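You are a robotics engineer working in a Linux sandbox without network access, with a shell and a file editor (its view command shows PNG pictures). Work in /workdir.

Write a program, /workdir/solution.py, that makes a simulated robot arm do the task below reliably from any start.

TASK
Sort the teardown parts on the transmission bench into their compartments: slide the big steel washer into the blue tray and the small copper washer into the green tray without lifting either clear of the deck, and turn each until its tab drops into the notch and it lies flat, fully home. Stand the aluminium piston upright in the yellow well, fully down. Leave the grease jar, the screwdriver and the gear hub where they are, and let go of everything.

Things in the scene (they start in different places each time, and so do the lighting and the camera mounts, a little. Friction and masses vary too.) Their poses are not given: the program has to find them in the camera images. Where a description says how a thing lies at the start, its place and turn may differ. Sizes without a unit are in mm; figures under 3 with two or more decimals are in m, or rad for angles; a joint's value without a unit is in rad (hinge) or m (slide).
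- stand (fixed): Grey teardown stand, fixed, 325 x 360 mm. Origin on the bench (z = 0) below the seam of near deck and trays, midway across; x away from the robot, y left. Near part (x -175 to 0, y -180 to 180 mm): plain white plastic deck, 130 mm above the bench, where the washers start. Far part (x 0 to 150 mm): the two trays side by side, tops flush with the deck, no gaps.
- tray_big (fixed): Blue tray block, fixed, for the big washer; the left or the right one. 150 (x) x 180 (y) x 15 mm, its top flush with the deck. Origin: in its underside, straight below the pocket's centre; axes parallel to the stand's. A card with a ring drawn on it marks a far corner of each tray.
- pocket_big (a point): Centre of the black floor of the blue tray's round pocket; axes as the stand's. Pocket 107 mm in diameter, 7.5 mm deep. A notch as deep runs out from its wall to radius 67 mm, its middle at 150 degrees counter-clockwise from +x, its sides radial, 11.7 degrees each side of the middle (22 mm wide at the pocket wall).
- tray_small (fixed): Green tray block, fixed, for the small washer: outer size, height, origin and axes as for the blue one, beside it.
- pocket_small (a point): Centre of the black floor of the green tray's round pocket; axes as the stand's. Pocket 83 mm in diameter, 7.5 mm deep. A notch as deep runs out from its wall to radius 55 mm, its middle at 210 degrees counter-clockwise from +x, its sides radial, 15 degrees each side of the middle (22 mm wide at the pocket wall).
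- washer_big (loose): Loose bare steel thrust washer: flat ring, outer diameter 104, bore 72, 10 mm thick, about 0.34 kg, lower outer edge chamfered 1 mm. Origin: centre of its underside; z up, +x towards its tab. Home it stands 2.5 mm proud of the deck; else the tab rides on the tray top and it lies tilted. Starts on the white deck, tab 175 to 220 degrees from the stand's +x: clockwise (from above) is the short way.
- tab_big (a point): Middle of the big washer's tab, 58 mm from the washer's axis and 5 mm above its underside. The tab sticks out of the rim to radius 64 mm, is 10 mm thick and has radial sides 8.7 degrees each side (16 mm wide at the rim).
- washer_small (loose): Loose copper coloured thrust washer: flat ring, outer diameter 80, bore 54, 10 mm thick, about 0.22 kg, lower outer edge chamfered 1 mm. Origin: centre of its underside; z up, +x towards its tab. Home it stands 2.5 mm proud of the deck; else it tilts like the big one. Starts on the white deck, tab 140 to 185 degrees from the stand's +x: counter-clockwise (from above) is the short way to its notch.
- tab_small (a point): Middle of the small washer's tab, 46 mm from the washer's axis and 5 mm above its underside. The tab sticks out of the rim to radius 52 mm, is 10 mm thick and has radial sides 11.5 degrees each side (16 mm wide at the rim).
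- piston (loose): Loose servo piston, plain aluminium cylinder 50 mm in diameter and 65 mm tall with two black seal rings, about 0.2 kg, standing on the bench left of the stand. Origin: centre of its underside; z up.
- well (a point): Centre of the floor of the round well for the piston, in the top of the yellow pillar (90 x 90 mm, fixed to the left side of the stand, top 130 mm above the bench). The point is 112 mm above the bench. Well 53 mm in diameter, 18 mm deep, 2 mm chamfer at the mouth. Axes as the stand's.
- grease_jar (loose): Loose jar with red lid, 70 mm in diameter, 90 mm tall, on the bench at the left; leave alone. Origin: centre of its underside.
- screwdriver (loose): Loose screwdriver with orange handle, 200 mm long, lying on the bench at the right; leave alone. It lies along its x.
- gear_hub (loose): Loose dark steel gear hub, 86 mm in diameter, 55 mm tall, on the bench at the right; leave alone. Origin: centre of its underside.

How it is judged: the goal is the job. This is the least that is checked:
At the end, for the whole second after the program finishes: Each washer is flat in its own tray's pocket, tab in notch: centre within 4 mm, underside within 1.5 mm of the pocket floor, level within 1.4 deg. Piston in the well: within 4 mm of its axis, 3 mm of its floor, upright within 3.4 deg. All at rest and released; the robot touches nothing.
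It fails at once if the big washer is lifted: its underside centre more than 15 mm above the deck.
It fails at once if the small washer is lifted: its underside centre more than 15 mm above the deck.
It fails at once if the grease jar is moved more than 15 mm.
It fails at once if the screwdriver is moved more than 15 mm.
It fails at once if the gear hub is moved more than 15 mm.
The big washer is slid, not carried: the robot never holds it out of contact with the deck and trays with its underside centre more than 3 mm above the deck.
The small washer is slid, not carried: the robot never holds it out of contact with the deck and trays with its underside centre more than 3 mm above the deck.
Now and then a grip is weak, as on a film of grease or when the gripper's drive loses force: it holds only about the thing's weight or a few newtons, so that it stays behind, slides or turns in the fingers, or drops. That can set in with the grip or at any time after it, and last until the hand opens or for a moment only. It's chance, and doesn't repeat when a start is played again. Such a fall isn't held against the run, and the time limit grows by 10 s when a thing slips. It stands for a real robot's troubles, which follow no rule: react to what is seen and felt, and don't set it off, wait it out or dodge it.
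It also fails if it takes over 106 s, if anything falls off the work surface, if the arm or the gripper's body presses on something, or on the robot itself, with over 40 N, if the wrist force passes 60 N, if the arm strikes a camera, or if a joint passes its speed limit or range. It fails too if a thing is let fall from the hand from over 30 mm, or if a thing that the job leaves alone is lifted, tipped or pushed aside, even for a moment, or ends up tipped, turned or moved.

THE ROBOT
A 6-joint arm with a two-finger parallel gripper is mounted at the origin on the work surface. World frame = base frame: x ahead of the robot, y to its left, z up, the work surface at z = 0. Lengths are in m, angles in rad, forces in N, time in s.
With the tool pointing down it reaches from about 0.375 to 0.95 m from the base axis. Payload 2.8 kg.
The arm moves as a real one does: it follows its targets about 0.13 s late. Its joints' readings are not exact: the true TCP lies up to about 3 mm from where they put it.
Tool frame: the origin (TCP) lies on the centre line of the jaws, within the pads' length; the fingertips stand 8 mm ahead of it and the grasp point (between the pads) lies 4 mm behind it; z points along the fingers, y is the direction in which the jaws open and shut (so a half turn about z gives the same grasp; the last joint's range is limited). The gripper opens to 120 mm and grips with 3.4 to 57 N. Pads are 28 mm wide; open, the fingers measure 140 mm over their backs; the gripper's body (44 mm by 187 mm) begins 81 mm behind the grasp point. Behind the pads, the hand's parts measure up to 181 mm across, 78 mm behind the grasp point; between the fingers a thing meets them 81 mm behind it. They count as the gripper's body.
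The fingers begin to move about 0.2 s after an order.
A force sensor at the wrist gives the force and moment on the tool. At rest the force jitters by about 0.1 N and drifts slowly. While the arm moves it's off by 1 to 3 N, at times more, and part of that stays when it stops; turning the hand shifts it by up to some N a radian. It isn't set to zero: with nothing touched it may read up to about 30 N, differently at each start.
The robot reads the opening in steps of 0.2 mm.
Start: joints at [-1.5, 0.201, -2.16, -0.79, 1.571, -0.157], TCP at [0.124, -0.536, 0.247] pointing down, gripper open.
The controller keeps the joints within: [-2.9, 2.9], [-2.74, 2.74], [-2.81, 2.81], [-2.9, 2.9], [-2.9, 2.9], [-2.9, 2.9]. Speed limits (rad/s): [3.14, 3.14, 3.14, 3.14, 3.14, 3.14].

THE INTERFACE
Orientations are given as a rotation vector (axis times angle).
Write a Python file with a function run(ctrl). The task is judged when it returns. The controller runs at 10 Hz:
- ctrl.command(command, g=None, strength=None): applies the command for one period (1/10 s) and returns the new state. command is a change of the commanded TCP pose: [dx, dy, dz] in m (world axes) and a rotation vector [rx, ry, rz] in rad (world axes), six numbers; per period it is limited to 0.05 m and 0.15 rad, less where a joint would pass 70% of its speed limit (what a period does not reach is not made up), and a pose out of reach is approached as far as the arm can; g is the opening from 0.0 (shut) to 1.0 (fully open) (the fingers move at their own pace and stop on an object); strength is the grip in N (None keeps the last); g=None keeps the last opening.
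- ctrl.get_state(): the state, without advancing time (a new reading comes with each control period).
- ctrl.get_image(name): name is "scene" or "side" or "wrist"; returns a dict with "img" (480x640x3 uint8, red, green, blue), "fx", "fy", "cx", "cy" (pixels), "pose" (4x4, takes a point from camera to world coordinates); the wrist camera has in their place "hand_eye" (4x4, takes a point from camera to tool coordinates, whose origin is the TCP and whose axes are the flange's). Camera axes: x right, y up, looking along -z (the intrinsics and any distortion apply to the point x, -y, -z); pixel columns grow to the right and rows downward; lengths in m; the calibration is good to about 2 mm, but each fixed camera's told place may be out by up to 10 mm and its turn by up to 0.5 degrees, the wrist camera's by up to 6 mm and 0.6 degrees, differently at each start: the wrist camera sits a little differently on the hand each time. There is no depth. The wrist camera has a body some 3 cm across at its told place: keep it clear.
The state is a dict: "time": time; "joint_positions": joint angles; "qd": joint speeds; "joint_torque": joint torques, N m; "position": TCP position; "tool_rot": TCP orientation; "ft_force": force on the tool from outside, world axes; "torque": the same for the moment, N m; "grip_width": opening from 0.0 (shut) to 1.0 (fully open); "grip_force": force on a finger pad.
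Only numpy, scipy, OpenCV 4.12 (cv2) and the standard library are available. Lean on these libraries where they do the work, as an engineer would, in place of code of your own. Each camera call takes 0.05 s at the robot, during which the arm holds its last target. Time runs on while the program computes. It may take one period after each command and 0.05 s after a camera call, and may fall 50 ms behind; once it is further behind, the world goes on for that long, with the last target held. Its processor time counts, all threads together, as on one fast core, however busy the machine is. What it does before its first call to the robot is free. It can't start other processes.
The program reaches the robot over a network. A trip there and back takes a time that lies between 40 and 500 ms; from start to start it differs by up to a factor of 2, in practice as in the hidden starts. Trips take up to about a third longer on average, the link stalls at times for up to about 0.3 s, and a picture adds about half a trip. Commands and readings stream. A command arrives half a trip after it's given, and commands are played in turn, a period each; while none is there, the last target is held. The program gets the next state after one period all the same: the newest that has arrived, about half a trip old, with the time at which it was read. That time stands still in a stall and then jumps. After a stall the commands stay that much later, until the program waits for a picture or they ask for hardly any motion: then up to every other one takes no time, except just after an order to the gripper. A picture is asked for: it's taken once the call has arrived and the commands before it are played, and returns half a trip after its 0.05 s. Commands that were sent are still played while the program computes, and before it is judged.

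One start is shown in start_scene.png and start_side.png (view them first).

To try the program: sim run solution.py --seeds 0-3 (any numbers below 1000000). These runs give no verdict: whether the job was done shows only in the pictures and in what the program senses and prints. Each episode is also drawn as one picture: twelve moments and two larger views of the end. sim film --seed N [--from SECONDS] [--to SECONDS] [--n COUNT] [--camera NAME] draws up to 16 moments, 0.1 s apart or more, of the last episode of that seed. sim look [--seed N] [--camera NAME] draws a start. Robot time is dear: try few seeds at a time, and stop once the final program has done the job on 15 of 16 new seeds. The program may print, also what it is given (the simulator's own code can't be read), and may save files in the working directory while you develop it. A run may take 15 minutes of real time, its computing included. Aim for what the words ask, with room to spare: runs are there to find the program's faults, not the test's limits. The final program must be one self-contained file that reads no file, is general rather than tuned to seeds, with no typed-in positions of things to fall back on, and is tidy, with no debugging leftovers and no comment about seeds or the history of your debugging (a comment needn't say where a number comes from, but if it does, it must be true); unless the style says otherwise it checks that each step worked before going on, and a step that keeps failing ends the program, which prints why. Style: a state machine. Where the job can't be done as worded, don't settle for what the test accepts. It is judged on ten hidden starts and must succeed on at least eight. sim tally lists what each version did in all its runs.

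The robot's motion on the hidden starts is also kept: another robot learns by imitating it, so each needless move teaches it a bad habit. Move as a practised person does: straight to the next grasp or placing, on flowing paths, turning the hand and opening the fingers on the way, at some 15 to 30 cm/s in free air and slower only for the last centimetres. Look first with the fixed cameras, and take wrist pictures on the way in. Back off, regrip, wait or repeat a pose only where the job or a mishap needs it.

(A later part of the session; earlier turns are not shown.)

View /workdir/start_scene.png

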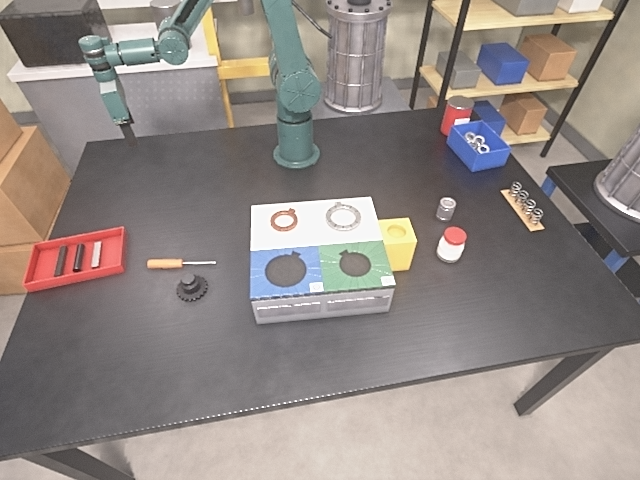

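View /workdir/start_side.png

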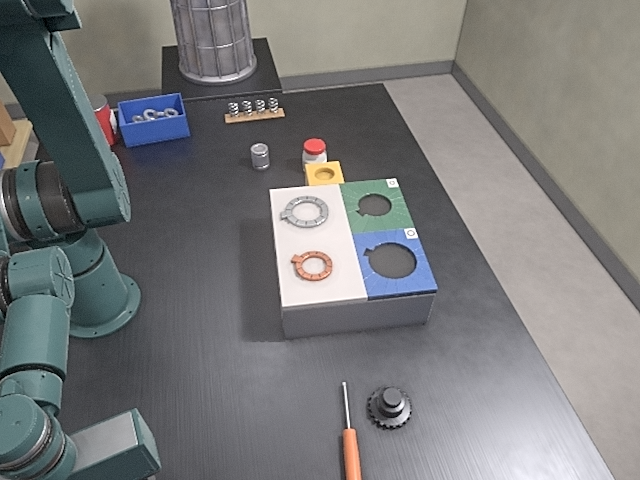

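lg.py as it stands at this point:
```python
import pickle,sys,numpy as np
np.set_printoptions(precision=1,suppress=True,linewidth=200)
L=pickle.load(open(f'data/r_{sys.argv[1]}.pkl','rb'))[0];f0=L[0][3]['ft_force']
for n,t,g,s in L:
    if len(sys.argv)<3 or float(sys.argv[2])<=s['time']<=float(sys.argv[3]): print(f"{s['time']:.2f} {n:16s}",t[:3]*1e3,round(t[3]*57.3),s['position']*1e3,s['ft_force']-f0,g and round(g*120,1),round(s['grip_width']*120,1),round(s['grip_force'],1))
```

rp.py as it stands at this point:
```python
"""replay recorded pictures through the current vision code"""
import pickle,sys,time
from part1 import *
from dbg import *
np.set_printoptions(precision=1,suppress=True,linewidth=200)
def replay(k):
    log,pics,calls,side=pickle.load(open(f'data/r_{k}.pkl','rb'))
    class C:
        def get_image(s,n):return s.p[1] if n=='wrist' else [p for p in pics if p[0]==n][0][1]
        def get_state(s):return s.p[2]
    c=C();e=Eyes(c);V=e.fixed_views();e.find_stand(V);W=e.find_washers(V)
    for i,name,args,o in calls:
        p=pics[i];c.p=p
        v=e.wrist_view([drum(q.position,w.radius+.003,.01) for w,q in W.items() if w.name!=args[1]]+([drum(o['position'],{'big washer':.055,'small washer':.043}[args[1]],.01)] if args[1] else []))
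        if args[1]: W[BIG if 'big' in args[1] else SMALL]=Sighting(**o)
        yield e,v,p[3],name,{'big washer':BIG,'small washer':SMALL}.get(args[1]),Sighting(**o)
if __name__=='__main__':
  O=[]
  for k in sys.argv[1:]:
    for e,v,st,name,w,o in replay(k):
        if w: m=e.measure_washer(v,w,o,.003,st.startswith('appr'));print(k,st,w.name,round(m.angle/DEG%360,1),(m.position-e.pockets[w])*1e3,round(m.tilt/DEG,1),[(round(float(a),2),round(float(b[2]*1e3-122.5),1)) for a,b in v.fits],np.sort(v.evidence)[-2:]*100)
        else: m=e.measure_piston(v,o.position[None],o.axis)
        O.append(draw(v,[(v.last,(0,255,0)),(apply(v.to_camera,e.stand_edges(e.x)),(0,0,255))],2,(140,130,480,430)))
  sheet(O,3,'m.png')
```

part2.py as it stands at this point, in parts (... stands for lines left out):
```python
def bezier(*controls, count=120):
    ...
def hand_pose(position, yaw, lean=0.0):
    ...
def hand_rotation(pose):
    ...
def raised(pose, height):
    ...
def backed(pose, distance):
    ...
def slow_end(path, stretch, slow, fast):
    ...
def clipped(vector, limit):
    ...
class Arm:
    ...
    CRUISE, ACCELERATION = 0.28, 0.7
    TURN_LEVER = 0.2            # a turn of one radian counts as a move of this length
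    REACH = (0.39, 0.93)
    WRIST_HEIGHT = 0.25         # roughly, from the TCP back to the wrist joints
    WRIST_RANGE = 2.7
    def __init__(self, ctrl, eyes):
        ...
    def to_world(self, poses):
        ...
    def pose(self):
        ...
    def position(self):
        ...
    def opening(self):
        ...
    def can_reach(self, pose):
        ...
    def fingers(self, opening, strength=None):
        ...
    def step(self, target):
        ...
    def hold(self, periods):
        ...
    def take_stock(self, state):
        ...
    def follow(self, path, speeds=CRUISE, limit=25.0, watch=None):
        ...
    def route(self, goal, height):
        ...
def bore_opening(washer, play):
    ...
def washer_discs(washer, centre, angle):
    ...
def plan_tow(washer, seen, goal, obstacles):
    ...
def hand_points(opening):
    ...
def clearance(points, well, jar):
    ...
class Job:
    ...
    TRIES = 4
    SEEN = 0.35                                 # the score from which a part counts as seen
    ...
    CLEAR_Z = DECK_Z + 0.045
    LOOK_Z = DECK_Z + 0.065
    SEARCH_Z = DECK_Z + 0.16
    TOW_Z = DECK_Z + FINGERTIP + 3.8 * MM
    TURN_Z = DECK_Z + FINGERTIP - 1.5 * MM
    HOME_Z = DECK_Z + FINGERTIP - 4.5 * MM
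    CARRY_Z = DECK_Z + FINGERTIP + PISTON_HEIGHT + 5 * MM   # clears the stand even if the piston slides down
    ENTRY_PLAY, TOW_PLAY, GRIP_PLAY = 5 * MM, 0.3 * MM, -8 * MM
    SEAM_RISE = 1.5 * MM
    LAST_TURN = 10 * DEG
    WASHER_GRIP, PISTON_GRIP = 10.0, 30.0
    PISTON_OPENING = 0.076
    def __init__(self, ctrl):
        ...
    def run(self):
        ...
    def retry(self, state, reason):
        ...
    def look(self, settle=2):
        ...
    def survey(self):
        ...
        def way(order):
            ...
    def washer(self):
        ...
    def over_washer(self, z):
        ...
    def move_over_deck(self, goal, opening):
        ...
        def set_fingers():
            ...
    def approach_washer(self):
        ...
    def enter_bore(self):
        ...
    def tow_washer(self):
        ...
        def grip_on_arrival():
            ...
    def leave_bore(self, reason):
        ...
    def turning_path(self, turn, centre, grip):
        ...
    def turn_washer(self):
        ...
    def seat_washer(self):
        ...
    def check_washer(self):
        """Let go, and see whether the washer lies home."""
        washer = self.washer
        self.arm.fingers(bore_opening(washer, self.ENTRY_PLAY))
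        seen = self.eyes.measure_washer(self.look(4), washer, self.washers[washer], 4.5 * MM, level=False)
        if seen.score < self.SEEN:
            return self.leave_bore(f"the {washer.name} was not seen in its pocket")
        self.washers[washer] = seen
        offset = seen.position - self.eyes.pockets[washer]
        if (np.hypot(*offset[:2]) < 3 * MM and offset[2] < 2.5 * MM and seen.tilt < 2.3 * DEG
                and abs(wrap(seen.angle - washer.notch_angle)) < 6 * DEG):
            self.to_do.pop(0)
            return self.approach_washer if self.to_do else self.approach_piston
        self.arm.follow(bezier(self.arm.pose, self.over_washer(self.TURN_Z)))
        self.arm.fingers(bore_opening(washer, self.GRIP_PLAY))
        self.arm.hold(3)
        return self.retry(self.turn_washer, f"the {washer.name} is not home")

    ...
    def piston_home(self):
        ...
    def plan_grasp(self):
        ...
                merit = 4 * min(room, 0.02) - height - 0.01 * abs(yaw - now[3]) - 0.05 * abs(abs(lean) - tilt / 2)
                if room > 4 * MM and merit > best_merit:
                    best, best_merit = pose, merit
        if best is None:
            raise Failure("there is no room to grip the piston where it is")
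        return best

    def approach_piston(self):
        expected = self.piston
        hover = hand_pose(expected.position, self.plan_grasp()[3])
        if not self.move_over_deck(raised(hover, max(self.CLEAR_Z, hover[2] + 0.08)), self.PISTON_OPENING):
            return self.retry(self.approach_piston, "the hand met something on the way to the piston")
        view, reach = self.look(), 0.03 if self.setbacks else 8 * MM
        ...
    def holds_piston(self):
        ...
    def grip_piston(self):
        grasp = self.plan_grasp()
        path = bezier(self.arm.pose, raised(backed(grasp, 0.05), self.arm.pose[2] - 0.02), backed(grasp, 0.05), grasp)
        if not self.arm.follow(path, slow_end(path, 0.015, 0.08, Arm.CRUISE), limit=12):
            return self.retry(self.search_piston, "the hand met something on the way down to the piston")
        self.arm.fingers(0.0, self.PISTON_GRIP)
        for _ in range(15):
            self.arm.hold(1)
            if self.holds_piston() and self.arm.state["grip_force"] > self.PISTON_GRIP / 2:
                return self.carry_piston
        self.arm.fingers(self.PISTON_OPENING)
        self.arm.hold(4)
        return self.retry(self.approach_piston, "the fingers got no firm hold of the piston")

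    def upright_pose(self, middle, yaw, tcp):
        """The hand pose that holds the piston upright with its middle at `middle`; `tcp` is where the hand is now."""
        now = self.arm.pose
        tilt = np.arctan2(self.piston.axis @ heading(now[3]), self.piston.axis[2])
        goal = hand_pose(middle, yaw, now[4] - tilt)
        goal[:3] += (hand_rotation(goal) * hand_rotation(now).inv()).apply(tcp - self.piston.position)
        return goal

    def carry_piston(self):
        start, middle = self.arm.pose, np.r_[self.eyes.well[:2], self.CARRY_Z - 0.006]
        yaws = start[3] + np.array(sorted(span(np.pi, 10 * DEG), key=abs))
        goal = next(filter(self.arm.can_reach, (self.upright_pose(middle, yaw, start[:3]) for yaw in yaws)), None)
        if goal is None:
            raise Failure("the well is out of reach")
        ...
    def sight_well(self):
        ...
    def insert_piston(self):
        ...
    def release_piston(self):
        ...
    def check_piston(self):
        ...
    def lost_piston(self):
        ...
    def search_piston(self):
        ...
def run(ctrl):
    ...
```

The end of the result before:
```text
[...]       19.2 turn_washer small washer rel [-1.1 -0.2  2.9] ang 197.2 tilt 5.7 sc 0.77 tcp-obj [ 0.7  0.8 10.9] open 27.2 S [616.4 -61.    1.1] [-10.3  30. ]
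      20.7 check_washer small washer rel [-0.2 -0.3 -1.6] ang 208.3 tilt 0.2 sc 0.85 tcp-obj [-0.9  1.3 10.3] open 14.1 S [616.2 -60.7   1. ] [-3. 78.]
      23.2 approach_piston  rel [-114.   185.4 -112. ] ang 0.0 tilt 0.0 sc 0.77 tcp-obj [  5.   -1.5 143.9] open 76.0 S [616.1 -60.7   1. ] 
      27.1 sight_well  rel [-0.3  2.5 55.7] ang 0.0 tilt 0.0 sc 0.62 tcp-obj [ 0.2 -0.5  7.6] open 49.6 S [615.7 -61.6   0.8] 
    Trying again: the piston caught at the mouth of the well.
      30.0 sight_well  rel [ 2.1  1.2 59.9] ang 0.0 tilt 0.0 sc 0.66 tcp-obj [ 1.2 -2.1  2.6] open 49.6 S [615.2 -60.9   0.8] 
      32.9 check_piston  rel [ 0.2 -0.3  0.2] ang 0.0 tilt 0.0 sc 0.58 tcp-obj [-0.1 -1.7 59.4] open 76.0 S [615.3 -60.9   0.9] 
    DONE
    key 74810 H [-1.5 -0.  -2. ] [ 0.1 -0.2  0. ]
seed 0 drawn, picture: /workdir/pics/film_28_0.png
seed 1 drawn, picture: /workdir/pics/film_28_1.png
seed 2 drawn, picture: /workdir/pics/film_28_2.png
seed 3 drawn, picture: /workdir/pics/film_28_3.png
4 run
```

```bash
cd /workdir; python3 lg.py 72441 4.6 6.6;echo; python3 lg.py 74810 4.6 6.4; echo;python3 lg.py 89601 12.4 14; echo; python3 lg.py 37 4.3 5.8; echo;  python3 lg.py 72441 27.3 29.6; echo; python3 lg.py 89601 25.2 27.2; echo; python3 lg.py 74810 26.8 29;echo;  python3 lg.py 37 24 26
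```

```text
4.62 tow_washer       [502.  -34.8 142.4] -65 [505.  -35.3 149.8] [ 0.   0.  -0.1] 45.7 35.3 0.0
4.72 tow_washer       [502.  -34.8 142.4] -65 [503.7 -34.9 144.7] [ 0.1  0.3 -0.1] 45.7 35.3 0.0
4.82 tow_washer       [504.1 -37.5 142.4] -65 [503.1 -34.8 142.6] [-0.   0.4 -0.4] 45.7 35.3 0.0
4.92 tow_washer       [510.1 -45.8 142.4] -65 [503.2 -34.8 142. ] [0.5 0.4 0.4] 45.7 41.5 0.0
5.03 tow_washer       [519.3 -58.2 142.4] -65 [505.  -37.7 140.6] [-2.9  2.  -0.4] 45.7 45.2 1.6
5.12 tow_washer       [528.6 -71.  142.4] -65 [513.2 -48.  141.2] [-1.5  1.3 -2.4] 45.7 45.6 1.5
5.22 tow_washer       [536.5 -81.8 142.4] -65 [523.2 -61.4 141.6] [ 0.3  0.4 -1.3] 45.7 45.6 1.1
5.32 tow_washer       [541.4 -88.5 142.8] -65 [531.9 -74.  141.7] [-0.   1.  -2.4] 45.7 45.6 1.1
5.42 tow_washer       [546.1 -94.9 143.1] -65 [538.4 -83.5 141.8] [-0.6  1.3 -2.2] 45.7 45.6 1.0
5.52 tow_washer       [ 550.7 -101.2  143.4] -65 [543.1 -90.4 142. ] [-1.1  0.7 -1. ] 45.7 45.6 1.0
5.61 tow_washer       [ 555.5 -107.8  143.8] -65 [547.5 -96.3 142.4] [-0.6  1.8 -1.2] 45.7 45.6 1.0
5.72 tow_washer       [ 563.3 -118.5  143.8] -65 [549.7 -98.8 141.1] [-29.1  16.9  22.7] 45.7 45.2 16.5
5.81 tow_washer       [ 572.7 -131.3  143.8] -65 [ 552.2 -101.2  138.2] [-44.8  29.8  38.7] 45.7 38.8 35.0
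5.92 tow_washer       [549.7 -98.8 141.1] -65 [ 567.7 -124.2  144. ] [-0.5 -0.7  2.3] 45.7 44.1 1.4
6.02 tow_washer       [549.7 -98.8 141.1] -65 [ 577.1 -135.2  143.9] [-1.1  3.7  3.2] 45.7 45.4 4.4
6.12 tow_washer       [549.7 -98.8 141.1] -65 [ 574.1 -133.6  143. ] [ 5.3 -5.2  3.7] 45.7 45.6 4.3
6.22 tow_washer       [549.7 -98.8 141.1] -65 [ 561.6 -116.3  141.8] [ 2.7 -3.7  8.7] 35.3 45.6 5.6
6.32 tow_washer       [549.7 -98.8 141.1] -65 [ 555.2 -107.7  141.5] [ 2.5 -3.2  7.9] 35.3 45.6 5.7
6.42 tow_washer       [549.7 -98.8 141.1] -65 [ 554.1 -106.2  141.5] [ 3.1 -3.4  6.9] 35.3 45.6 5.7
6.53 tow_washer       [549.7 -98.8 141.1] -65 [ 551.8 -104.4  139.1] [ 0.9 -2.1  0.2] 35.3 39.6 1.2

4.61 tow_washer       [ 527.1 -151.1  142.5] -81 [ 529.7 -148.8  151.6] [0.4 0.2 0.2] 45.7 35.3 0.0
4.71 tow_washer       [ 527.1 -151.1  142.5] -81 [ 528.8 -149.4  146. ] [ 0.3  0.2 -0.5] 45.7 35.3 0.0
4.80 tow_washer       [ 530.4 -151.1  142.5] -81 [ 528.1 -150.   143. ] [-0.  -0.1 -0.7] 45.7 35.3 0.0
4.90 tow_washer       [ 540.2 -151.1  142.5] -81 [ 528.2 -150.4  142.3] [-0.1 -0.   0.5] 45.7 35.6 0.0
5.01 tow_washer       [ 553.6 -151.   142.5] -81 [ 528.8 -150.7  140.3] [-5.2  1.7  1.9] 45.7 44.5 2.5
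5.11 tow_washer       [ 562.1 -151.   142.9] -81 [ 538.7 -153.3  141. ] [-1.6 -1.1 -1.2] 45.7 45.4 0.7
5.21 tow_washer       [ 569.8 -151.   143.4] -81 [ 551.2 -153.7  141.8] [-1.4 -0.8 -1.1] 45.7 45.6 0.7
5.29 tow_washer       [ 577.6 -150.9  143.9] -81 [ 559.1 -153.1  141.9] [-0.9 -0.4 -1.5] 45.7 45.6 0.7
5.41 tow_washer       [ 589.7 -150.9  144. ] -81 [ 568.8 -152.   142.3] [-1.2 -0.2 -1. ] 45.7 45.6 0.8
5.51 tow_washer       [ 605.2 -150.8  144. ] -81 [ 575.2 -151.4  141.9] [-20.6   3.8  14.3] 45.7 35.6 11.5
5.60 tow_washer       [ 620.6 -150.8  144. ] -81 [ 585.7 -149.8  141.7] [-21.6   7.6  15.6] 45.7 14.5 12.0
5.70 tow_washer       [ 575.2 -151.4  141.9] -81 [ 598.5 -150.5  141.1] [-19.    2.6   9.7] 45.7 8.0 15.4
5.80 tow_washer       [ 575.2 -151.4  141.9] -81 [ 619.5 -151.2  144.2] [0.5 0.5 0.4] 45.7 40.2 0.0
5.90 tow_washer       [ 575.2 -151.4  141.9] -81 [ 626.6 -151.7  143.9] [ 1.5 -0.7  0.5] 45.7 45.0 0.0
6.00 tow_washer       [ 575.2 -151.4  141.9] -81 [ 606.  -148.7  141.3] [1.4 0.2 2.3] 35.3 45.6 1.5
6.10 tow_washer       [ 575.2 -151.4  141.9] -81 [ 584.8 -148.1  139.1] [ 0.2 -0.9  1.6] 35.3 45.6 0.6
6.21 tow_washer       [ 575.2 -151.4  141.9] -81 [ 578.3 -148.2  138.8] [ 1.  -0.4 -0.4] 35.3 45.6 0.7
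6.29 tow_washer       [ 575.2 -151.4  141.9] -81 [ 576.9 -148.8  139.1] [ 1.2  0.8 -1. ] 35.3 45.6 0.7
6.39 approach_washer  [ 575.2 -151.4  141.9] -81 [ 576.2 -150.1  140.1] [ 0.4  0.3 -0.2] 35.3 37.0 0.0

12.48 tow_washer       [462.  134.2 141.7] -89 [459.2 133.9 142.1] [-0.4 -0.2  0.5] 25.5 13.9 0.0
12.58 tow_washer       [471.8 135.7 141.7] -89 [458.8 133.9 140.6] [-0.5  0.1  0.2] 25.5 21.3 0.0
12.68 tow_washer       [486.8 138.1 141.7] -89 [464.4 134.9 140.5] [-1.6 -0.2  0.3] 25.5 24.9 0.6
12.78 tow_washer       [498.  139.8 141.9] -89 [477.7 136.9 141.2] [-0.9 -0.6 -0. ] 25.5 25.5 0.4
12.88 tow_washer       [505.6 141.  142.4] -89 [490.5 138.9 141.4] [-0.3 -0.3 -0.4] 25.5 25.5 0.5
12.98 tow_washer       [513.3 142.2 142.9] -89 [500.7 140.5 141.4] [-0.5 -1.1  0.3] 25.5 25.5 0.5
13.08 tow_washer       [522.6 143.7 143.3] -89 [508.7 141.7 141.7] [-2.   0.3  0.1] 25.5 25.5 1.0
13.18 tow_washer       [537.3 146.  143.3] -89 [514.4 142.2 140.7] [-20.1  -4.9  15.6] 25.5 16.8 11.5
13.28 tow_washer       [552.7 148.4 143.3] -89 [524.  142.9 139.8] [-28.9  -9.7  17.5] 25.5 0.6 17.1
13.38 tow_washer       [514.4 142.2 140.7] -89 [541.8 147.3 141.7] [-1.2  2.  -0.6] 25.5 21.2 0.3
13.47 tow_washer       [514.4 142.2 140.7] -89 [558.5 149.5 142.9] [ 0.7 -0.4 -0.1] 25.5 24.9 0.6
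13.58 tow_washer       [514.4 142.2 140.7] -89 [549.  148.6 141.6] [3.9 0.5 3.6] 25.5 25.5 1.8
13.68 tow_washer       [514.4 142.2 140.7] -89 [526.9 146.1 139.1] [ 4.  -0.8  5.4] 13.9 25.7 4.6
13.78 tow_washer       [514.4 142.2 140.7] -89 [518.1 145.2 138.3] [2.4 0.2 0.1] 13.9 25.5 0.8
13.88 tow_washer       [514.4 142.2 140.7] -89 [515.1 144.8 138.2] [ 1.2 -0.2 -0. ] 13.9 25.5 0.5
13.98 tow_washer       [514.4 142.2 140.7] -89 [514.  144.7 138.4] [-0.   0.1  0.1] 13.9 18.0 0.0

4.38 tow_washer       [ 494.5 -157.   140.7] -122 [ 493.3 -158.5  140.9] [ 0.1 -0.   0.4] 25.5 13.9 0.0
4.47 tow_washer       [ 502.  -150.7  140.7] -122 [ 492.8 -158.2  139.7] [-3.  -0.7  2.5] 25.5 23.5 1.1
4.57 tow_washer       [ 513.6 -141.   140.8] -122 [ 498.4 -153.5  139.5] [ 0.5  0.2 -1.4] 25.5 25.1 7.9
4.67 tow_washer       [ 525.5 -131.   140.8] -122 [ 509.4 -144.8  139.7] [-0.  -0.3 -1.1] 25.5 25.1 8.4
4.78 tow_washer       [ 535.9 -122.1  140.8] -122 [ 522.7 -133.6  139.9] [ 0.8 -0.4 -2.2] 25.5 25.1 8.4
4.88 tow_washer       [ 542.3 -116.7  141.1] -122 [ 533.4 -124.3  140. ] [ 0.7 -0.2 -1.7] 25.5 25.1 8.4
4.97 tow_washer       [ 548.2 -111.7  141.5] -122 [ 540.3 -118.2  140.2] [-0.8 -0.6 -2. ] 25.5 25.1 8.4
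5.08 tow_washer       [ 554.2 -106.7  141.8] -122 [ 547.  -112.5  140.6] [-0.4 -0.3 -2.3] 25.5 25.1 8.4
5.17 tow_washer       [ 560.1 -101.7  142.1] -122 [ 553.  -107.5  141. ] [-0.6 -0.5 -2.3] 25.5 25.1 8.4
5.27 tow_washer       [569.  -94.1 142.3] -122 [ 558.7 -102.8  141.3] [-0.6 -0.8 -1.9] 25.5 25.1 8.4
5.38 tow_washer       [580.8 -84.1 142.3] -122 [567.9 -95.2 141.6] [-1.5 -0.1 -2.1] 25.5 25.1 8.5
5.47 tow_washer       [592.7 -74.  142.3] -122 [579.1 -85.9 141.8] [-0.5 -0.9 -1.9] 25.5 25.1 8.4
5.58 tow_washer       [604.5 -64.  142.4] -122 [590.8 -75.8 141.6] [-1.2  0.3 -1.5] 25.5 25.1 8.4
5.67 tow_washer       [616.2 -53.9 142.4] -122 [601.5 -66.4 141.5] [-0.3 -0.9 -2.6] 25.5 25.1 8.4
5.77 tow_washer       [628.  -43.8 142.4] -122 [613.2 -56.3 141.3] [-0.4 -1.2 -1.1] 25.5 25.1 8.4

27.31 sight_well       [593.7  85.2 208.7] -67 [582.9 116.6 208.2] [ 0.1  1.  -3.4] 0.0 49.6 30.0
27.40 sight_well       [593.7  85.2 208.7] -67 [588.2 102.6 210.4] [ 0.3 -0.7 -1.3] 0.0 49.6 30.0
27.82 insert_piston    [593.7  85.2 208.7] -67 [593.7  86.  208.5] [ 0.1  0.5 -1.9] 0.0 49.6 30.0
27.92 insert_piston    [593.6  85.  205.6] -67 [593.8  85.9 208.3] [-0.   0.4 -1.7] 0.0 49.6 30.0
28.02 insert_piston    [593.5  84.9 196.5] -67 [593.5  85.7 206.4] [ 0.3  0.5 -1.2] 0.0 49.6 30.0
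28.12 insert_piston    [593.6  84.9 185.1] -67 [595.5  85.5 202.3] [-0.2  0.6 -1.5] 0.0 49.6 30.0
28.21 insert_piston    [593.6  84.9 179.3] -67 [597.   85.1 194.8] [ 0.4  1.  -0.6] 0.0 49.6 30.0
28.32 insert_piston    [593.6  84.9 176.2] -67 [593.6  85.  181.8] [-0.5  0.7 -2.9] 0.0 49.6 30.0
28.42 insert_piston    [593.6  84.9 174.3] -67 [594.1  85.  177.6] [-0.2  0.4 -1.4] 0.0 49.6 30.0
28.42 insert_piston    [593.6  84.9 172.6] -67 [594.1  85.  177.6] [-0.2  0.4 -1.4] 0.0 49.6 30.0
28.42 insert_piston    [593.6  84.9 170.9] -67 [594.1  85.  177.6] [-0.2  0.4 -1.4] 0.0 49.6 30.0
28.72 insert_piston    [593.6  84.9 169.2] -67 [594.   85.  172.4] [ 0.4  0.6 -1.9] 0.0 49.6 30.0
28.82 insert_piston    [593.6  84.9 167.6] -67 [594.1  85.  172.5] [ 0.3  0.3 -2. ] 0.0 49.6 30.0
28.92 insert_piston    [593.7  84.9 165.7] -67 [594.3  85.  171.7] [ 0.2  0.2 -1.7] 0.0 49.6 30.0
29.02 insert_piston    [593.7  84.9 162.8] -67 [593.9  85.1 169.7] [ 0.5  0.6 -1.3] 0.0 49.6 30.0
29.12 insert_piston    [593.7  84.9 159.1] -67 [594.8  85.2 169.2] [-2.5  1.   5.7] 0.0 49.6 30.0
29.22 insert_piston    [593.7  84.9 155.4] -67 [595.9  85.2 169. ] [-5.8  0.6 11.4] 0.0 49.6 30.0
29.31 release_piston   [593.7  84.9 152.8] -67 [597.6  85.1 168.9] [-10.    0.8  20.9] 76.0 49.6 30.0
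29.42 release_piston   [593.7  84.9 152.8] -67 [600.1  85.1 168.8] [-14.7   0.6  34.3] 76.0 49.6 30.0
29.51 release_piston   [593.7  84.9 152.8] -67 [601.7  84.5 167.4] [-14.9  -0.4  35.7] 76.0 49.6 30.0

25.29 sight_well       [497.6 280.3 208. ] -71 [499.  285.1 208.8] [ 0.3 -0.5 -1. ] 0.0 49.6 30.0
25.63 insert_piston    [497.6 280.3 208. ] -71 [497.9 281.  207.6] [ 0.2 -0.1 -1.2] 0.0 49.6 30.0
25.74 insert_piston    [497.6 279.  205.4] -71 [497.9 280.8 207.6] [ 0.2 -0.  -1.5] 0.0 49.6 30.0
25.84 insert_piston    [497.7 278.1 196.2] -71 [498.4 280.1 207.7] [ 0.4  0.1 -1.5] 0.0 49.6 30.0
25.93 insert_piston    [497.7 277.8 184.3] -71 [500.1 279.9 205.4] [0.8 0.5 0.8] 0.0 49.6 30.0
26.03 insert_piston    [497.7 277.8 178.1] -71 [498.6 278.6 192.6] [ 0.4 -0.4 -1.3] 0.0 49.6 30.0
26.13 insert_piston    [497.7 277.8 174.9] -71 [497.6 277.9 182. ] [-0.4 -0.3 -2.3] 0.0 49.6 30.0
26.24 insert_piston    [497.7 277.8 172.9] -71 [498.  278.  176.6] [ 0.8 -0.1 -1.7] 0.0 49.6 30.0
26.34 insert_piston    [497.7 277.8 171.2] -71 [498.2 278.1 174. ] [ 0.5  0.1 -1.3] 0.0 49.6 30.0
26.44 insert_piston    [497.7 277.8 169.6] -71 [498.3 278.1 172.1] [ 0.2 -0.3 -1.4] 0.0 49.6 30.0
26.54 insert_piston    [497.7 277.8 167.9] -71 [498.2 278.1 170.2] [ 0.  -0.3 -1.6] 0.0 49.6 30.0
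26.64 insert_piston    [497.7 277.8 166.2] -71 [498.1 278.1 168.4] [ 0.2 -0.2 -1. ] 0.0 49.6 30.0
26.74 insert_piston    [497.7 277.8 164.4] -71 [498.9 278.6 167.8] [-3.5 -0.6  6.9] 0.0 49.6 30.0
26.83 insert_piston    [497.7 277.8 161.5] -71 [499.4 279.2 167.4] [-8.3 -0.9 13.7] 0.0 49.6 30.0
26.94 insert_piston    [497.7 277.8 157.7] -71 [499.2 280.5 165.9] [-15.8   0.   22.1] 0.0 49.6 30.0
27.04 insert_piston    [499.4 279.2 167.4] -71 [498.7 281.6 162.9] [-17.8   1.8  23.7] 0.0 49.6 30.0
27.14 insert_piston    [499.4 279.2 167.4] -71 [498.1 282.2 158.5] [-8.8  7.1 13.4] 0.0 49.6 30.0

27.18 insert_piston    [580.5 163.6 208.9] -56 [580.6 164.2 208.5] [ 0.4 -0.2 -1.8] 0.0 49.6 30.0
27.27 insert_piston    [580.6 162.8 206. ] -56 [580.7 164.  208.5] [-0.1 -0.  -1.6] 0.0 49.6 30.0
27.38 insert_piston    [580.7 162.3 196.8] -56 [580.7 163.8 207.8] [ 0.2  0.1 -1. ] 0.0 49.6 30.0
27.47 insert_piston    [580.7 162.2 185.2] -56 [581.1 163.3 204.5] [-0.1  0.1 -2.1] 0.0 49.6 30.0
27.56 insert_piston    [580.7 162.2 179.1] -56 [584.3 163.1 199.6] [ 1.   0.1 -1.3] 0.0 49.6 30.0
27.67 insert_piston    [580.7 162.2 175.9] -56 [581.7 162.5 185.9] [-0.3 -0.9 -2.5] 0.0 49.6 30.0
27.77 insert_piston    [580.7 162.2 174. ] -56 [580.9 162.4 178.3] [-0.2 -0.6 -1.8] 0.0 49.6 30.0
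27.87 insert_piston    [580.7 162.2 172.3] -56 [581.4 162.5 176. ] [ 0.1 -0.4 -1.6] 0.0 49.6 30.0
27.98 insert_piston    [580.7 162.2 170.6] -56 [581.4 162.4 174. ] [ 0.4 -0.5 -1.8] 0.0 49.6 30.0
28.07 insert_piston    [580.7 162.2 168.9] -56 [581.3 162.4 172.2] [ 0.3 -0.3 -1.6] 0.0 49.6 30.0
28.18 insert_piston    [580.7 162.2 167.2] -56 [581.2 162.3 170.5] [ 0.4 -0.  -1.7] 0.0 49.6 30.0
28.27 insert_piston    [580.7 162.2 165.4] -56 [581.3 162.5 169. ] [-2.3 -0.   2.6] 0.0 49.6 30.0
28.38 insert_piston    [580.8 162.2 162.5] -56 [582.5 162.7 168.9] [-4.6 -0.1  9. ] 0.0 49.6 30.0
28.47 insert_piston    [580.8 162.2 158.8] -56 [583.7 162.9 168.8] [-8.4 -0.1 16.4] 0.0 49.6 30.0
28.57 insert_piston    [580.8 162.2 155. ] -56 [585.6 163.1 168.7] [-17.7  -1.7  32.6] 0.0 49.6 30.0
28.68 insert_piston    [583.7 162.9 168.8] -56 [588.1 163.  168.3] [-18.1  -2.9  37.6] 0.0 49.6 30.0
28.77 insert_piston    [583.7 162.9 168.8] -56 [588.7 162.  165.4] [-15.8  -4.8  37.9] 0.0 49.6 30.0
28.88 insert_piston    [583.7 162.9 168.8] -56 [588.7 161.7 163.9] [-3.9 -4.  26.1] 0.0 49.6 30.0
28.96 insert_piston    [583.7 162.9 168.8] -56 [585.9 162.1 164.1] [ 3.  -1.2  5.6] 0.0 49.6 30.0

24.03 sight_well       [590.4 148.5 207.4] -119 [588.1 151.4 207.1] [ 0.1 -0.5 -2.1] 0.0 49.6 30.0
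24.33 insert_piston    [590.4 148.5 207.4] -119 [590.2 149.2 206.9] [-0.2 -0.1 -1.5] 0.0 49.6 30.0
24.43 insert_piston    [590.4 148.4 204.3] -119 [590.4 149.  206.8] [-0.2 -0.2 -1.4] 0.0 49.6 30.0
24.52 insert_piston    [590.4 148.3 195.2] -119 [590.  148.8 204.5] [-0.6 -0.8 -1.3] 0.0 49.6 30.0
24.62 insert_piston    [590.4 148.3 183.7] -119 [592.7 148.9 199.9] [ 0.3 -0.3 -1.3] 0.0 49.6 30.0
24.73 insert_piston    [590.4 148.3 177.8] -119 [593.  148.7 189.1] [ 0.4 -0.7 -2.7] 0.0 49.6 30.0
24.83 insert_piston    [590.4 148.3 174.7] -119 [590.4 148.4 178.8] [-0.5  0.3 -2.8] 0.0 49.6 30.0
24.93 insert_piston    [590.4 148.3 172.8] -119 [591.1 148.5 175.5] [-0.1  0.  -1.8] 0.0 49.6 30.0
25.03 insert_piston    [590.4 148.3 171.1] -119 [591.2 148.5 173.4] [-0.2 -0.1 -1.9] 0.0 49.6 30.0
25.13 insert_piston    [590.4 148.3 169.4] -119 [591.1 148.5 171.6] [ 0.1 -0.1 -1.6] 0.0 49.6 30.0
25.23 insert_piston    [590.4 148.3 167.7] -119 [591.  148.5 169.9] [ 0.1 -0.1 -1.7] 0.0 49.6 30.0
25.33 insert_piston    [590.4 148.3 166. ] -119 [590.9 148.4 168.1] [-0.2 -0.5 -2. ] 0.0 49.6 30.0
25.43 insert_piston    [590.4 148.3 164.2] -119 [591.3 148.7 167.1] [-2.8  0.2  3.2] 0.0 49.6 30.0
25.52 insert_piston    [590.4 148.3 161.3] -119 [591.6 149.1 165.8] [-0.2  1.1  0.1] 0.0 49.6 30.0
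25.63 insert_piston    [590.4 148.3 157.6] -119 [590.5 148.8 161.5] [-0.2  0.6 -1.1] 0.0 49.6 30.0
25.73 insert_piston    [590.5 148.3 153.9] -119 [590.7 148.7 158.3] [-0.4  0.7 -1. ] 0.0 49.6 30.0
25.82 release_piston   [590.5 148.3 151.3] -119 [590.6 148.7 154.8] [-0.3  0.7 -1.2] 76.0 49.6 30.0
25.93 release_piston   [590.5 148.3 151.3] -119 [590.5 148.8 151.5] [ 0.4  0.7 -1.5] 76.0 49.6 30.0
```

```bash
cd /workdir; cat > t3.py <<'E'
import sys
from rp import *
O=[]
for k in sys.argv[1:]:
    log=pickle.load(open(f'data/r_{k}.pkl','rb'))[0]
    zg=[s['position'][2] for n,t,g,s in log if n=='carry_piston'][0]
    for e,v,st,name,w,o in replay(k):
        if st=='approach_piston': zg-=e.x[2]; pos=o.position
        if st in('sight_well','approach_piston'):
            if st=='sight_well': pos=np.r_[o.position[:2],v.tcp[2]-zg+.0325]
            m=e.measure_piston(v,around(pos,.003,.001));print(k,st,zg,(v.tcp-m.position)*1e3,m.score)
            T=v.to_camera@transform(m.position+.0325*UP);a=span(.036,.00012);v.image=v.shot['img'].astype('f4')
            im=e.plan_view(v,T,a,a,0).clip(0,255).astype('u1')[...,::-1].copy()
            for r in(25,16):
                for p in arc(r*MM,.004).mean(1): cv2.circle(im,(int(round(p[1]/.00012+300)),int(round(p[0]/.00012+300))),2,(0,200,0),-1)
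            O.append(im)
            if st=='sight_well':O.append(cv2.resize(draw(v,[(v.last,(0,255,0)),(apply(v.to_camera,e.stand_edges(e.x)),(0,0,255))],3,(200,190,420,410)),(601,601)));break
sheet(O,3,'m.png')
E
python3 t3.py 72441 89601 74810
```

View /workdir/m.png

```text
72441 approach_piston 0.038837885153868046 [ -0.3   1.  142.2] 0.6800113600127551
72441 sight_well 0.038837885153868046 [-1.4  1.4  6.4] 0.543327390230619
89601 approach_piston 0.03786908454686555 [ -0.7  -0.6 142.2] 0.7430815404775192
89601 sight_well 0.03786908454686555 [-0.6  1.2  5.4] 0.5339095100523934
74810 approach_piston 0.03808876002350753 [  5.   -1.5 143.9] 0.7648521734743702
74810 sight_well 0.03808876002350753 [-0.2  0.4  5.7] 0.546614510672433
```

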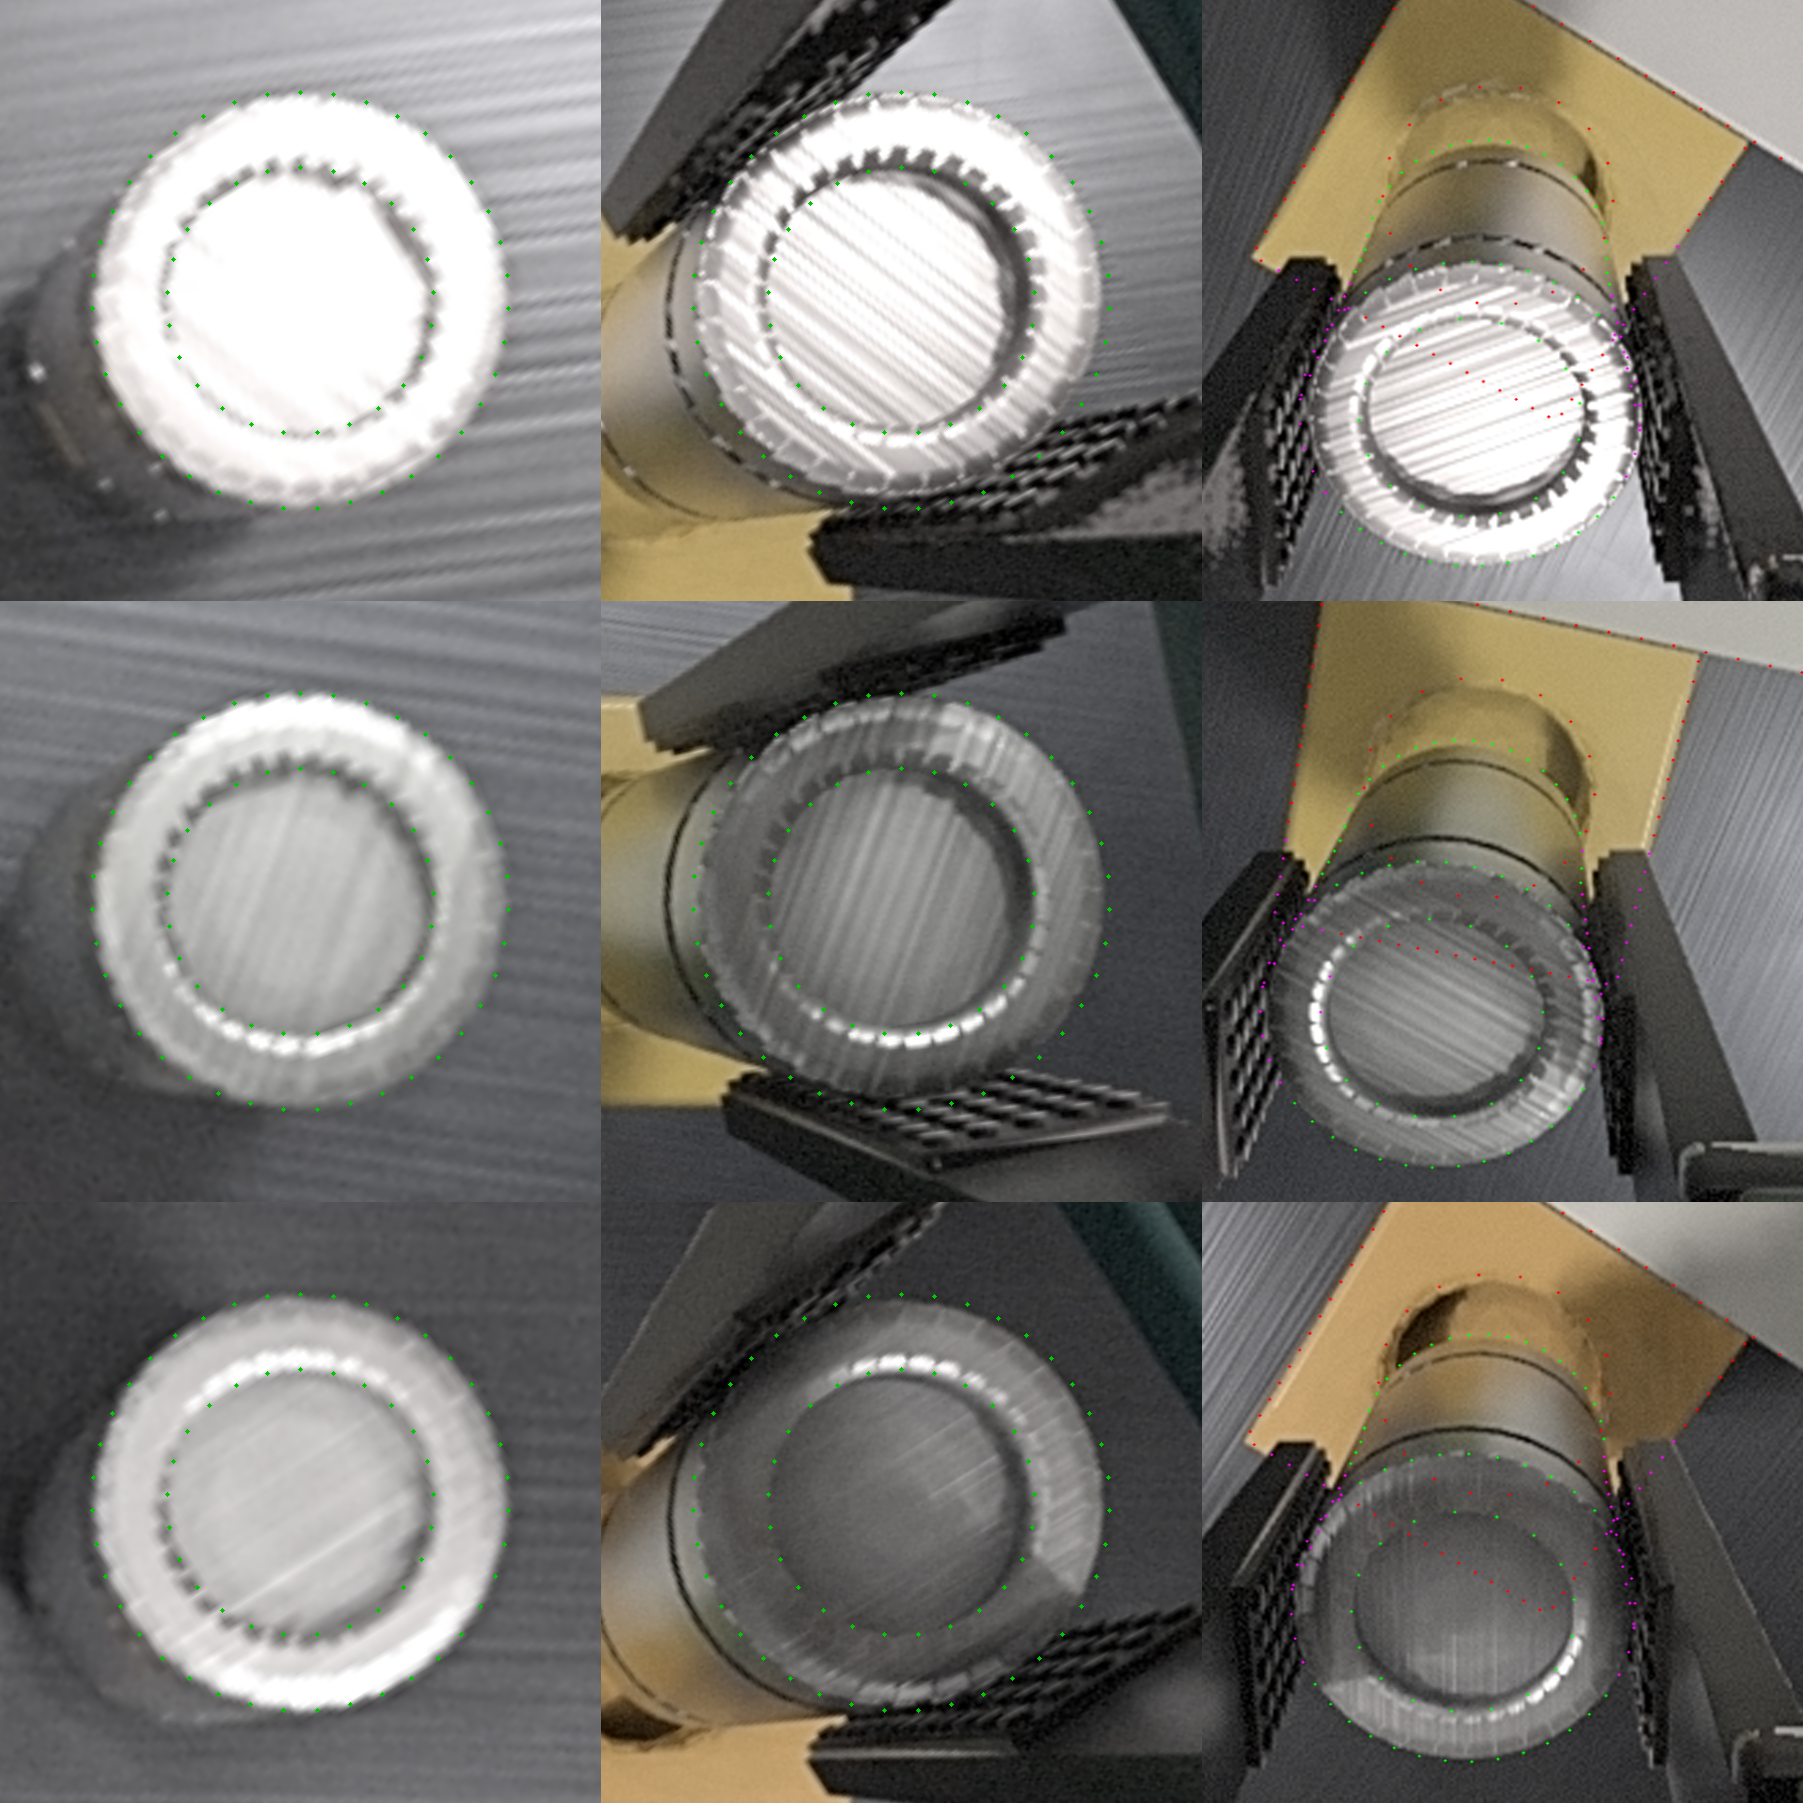

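```bash
cd /workdir; cat > t4.py <<'E'
import sys
from rp import *
from scipy.optimize import minimize
D=[]
for k in sys.argv[1:]:
    log=pickle.load(open(f'data/r_{k}.pkl','rb'))[0]
    zg=[s['position'][2] for n,t,g,s in log if n=='carry_piston'][0]
    for e,v,st,name,w,o in replay(k):
        if st=='approach_piston': zg-=e.x[2]
        if st=='sight_well':
            pos=np.r_[o.position[:2],v.tcp[2]-zg+.0325];eye=v.eye
            for r,dz in((24,0),(24.3,0),(24.6,1),(24.8,1.5)):
              def out(x):
                o=piston_outline(x[:3],UP,eye)[0][-22:]
                return apply(v.to_camera,np.concatenate([arc(r*MM,.002)+x[:3]+(.0325-dz*MM)*UP,o]))
              x,_=fit(v,out,pos,np.diag([1e-4,1e-4,1e-4]),pos,range(3),(4,3,2,2,2));f=(x-pos)*1e3
              x,_=fit(v,out,pos,np.diag([1e-4,1e-4,1e-9]),pos,range(3),(4,3,2,2,2));print(k,r,dz,'free',f,'fixed',(x-pos)*1e3,(v.tcp-x)*1e3)
              if r==24.6: xx=x
            a0=np.arctan2(*(eye-xx)[1::-1]);A=a0+np.linspace(-1,1,300);Z=np.linspace(.04,-.04,800)
            P=xx+.025*heading(A)[None]+Z[:,None,None]*UP
            im=v.colours(apply(v.to_camera,P));g=im[:,110:190].mean((1,2));d=np.gradient(g)
            for lo,hi in((100,260),(540,700)): print('  ring',Z[lo+g[lo:hi].argmin()]*1e3,Z[lo+d[lo:hi].argmin()]*1e3,Z[lo+d[lo:hi].argmax()]*1e3)
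            D.append(im.astype('u1')[...,::-1]);break
sheet(D,4,'m.png')
E
python3 t4.py 72441 89601 74810 37
```

View /workdir/m.png

```text
72441 24 0 free [ 0.9 -2.   1.3] fixed [ 0.9 -1.2  0. ] [-1.1  1.7  6.3]
72441 24.3 0 free [ 0.5 -1.  -0.3] fixed [ 0.6 -1.2 -0. ] [-0.8  1.8  6.3]
72441 24.6 1 free [ 0.1 -0.3 -0.8] fixed [ 0.4 -0.8 -0. ] [-0.6  1.3  6.3]
72441 24.8 1.5 free [-0.1  0.3 -1.3] fixed [ 0.5 -0.3 -0. ] [-0.7  0.8  6.3]
  ring 22.578222778473094 24.08010012515645 20.77596996245307
  ring -18.773466833541924 -17.77221526908636 -29.987484355444302
89601 24 0 free [-0.2  1.5 -3.5] fixed [-0.1 -1.5  0. ] [0.  1.1 5.4]
89601 24.3 0 free [-0.4  2.6 -5.3] fixed [ 0.2 -1.7  0. ] [-0.3  1.3  5.4]
89601 24.6 1 free [ 0.2 -0.6 -0.8] fixed [ 0.3 -1.2 -0. ] [-0.3  0.8  5.4]
89601 24.8 1.5 free [ 0.   0.2 -1.6] fixed [ 0.2 -0.9 -0. ] [-0.3  0.6  5.4]
  ring 22.97872340425532 24.480600750938674 21.67709637046308
  ring -18.773466833541924 -16.370463078848562 -20.475594493116393
74810 24 0 free [ 1.  -2.1  1.7] fixed [ 0.4 -0.9  0. ] [-0.2  0.5  5.6]
74810 24.3 0 free [ 0.6 -1.1 -0.1] fixed [ 0.6 -1.2 -0. ] [-0.4  0.7  5.6]
74810 24.6 1 free [ 0.1 -0.2 -0.8] fixed [ 0.4 -0.7 -0. ] [-0.1  0.3  5.6]
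74810 24.8 1.5 free [-0.1  0.2 -1.1] fixed [ 0.3 -0.5 -0. ] [-0.1  0.1  5.6]
  ring 23.178973717146434 24.480600750938674 21.67709637046308
  ring -18.473091364205253 -15.969962453066332 -20.375469336670836
37 24 0 free [ 1.6  3.6 -6.7] fixed [-0.7 -1.4  0. ] [0.6 1.3 5.3]
37 24.3 0 free [-0.5 -1.  -0.7] fixed [-0.6 -1.5 -0. ] [0.5 1.4 5.3]
37 24.6 1 free [-0.  -0.3 -1.2] fixed [-0.4 -1.1 -0. ] [0.3 1.  5.3]
37 24.8 1.5 free [ 0.3  0.3 -1.8] fixed [-0.  -0.9 -0. ] [-0.1  0.8  5.3]
  ring 23.178973717146434 24.58072590738423 21.576971214017522
  ring -18.673341677096367 -16.370463078848562 -29.787234042553187
```

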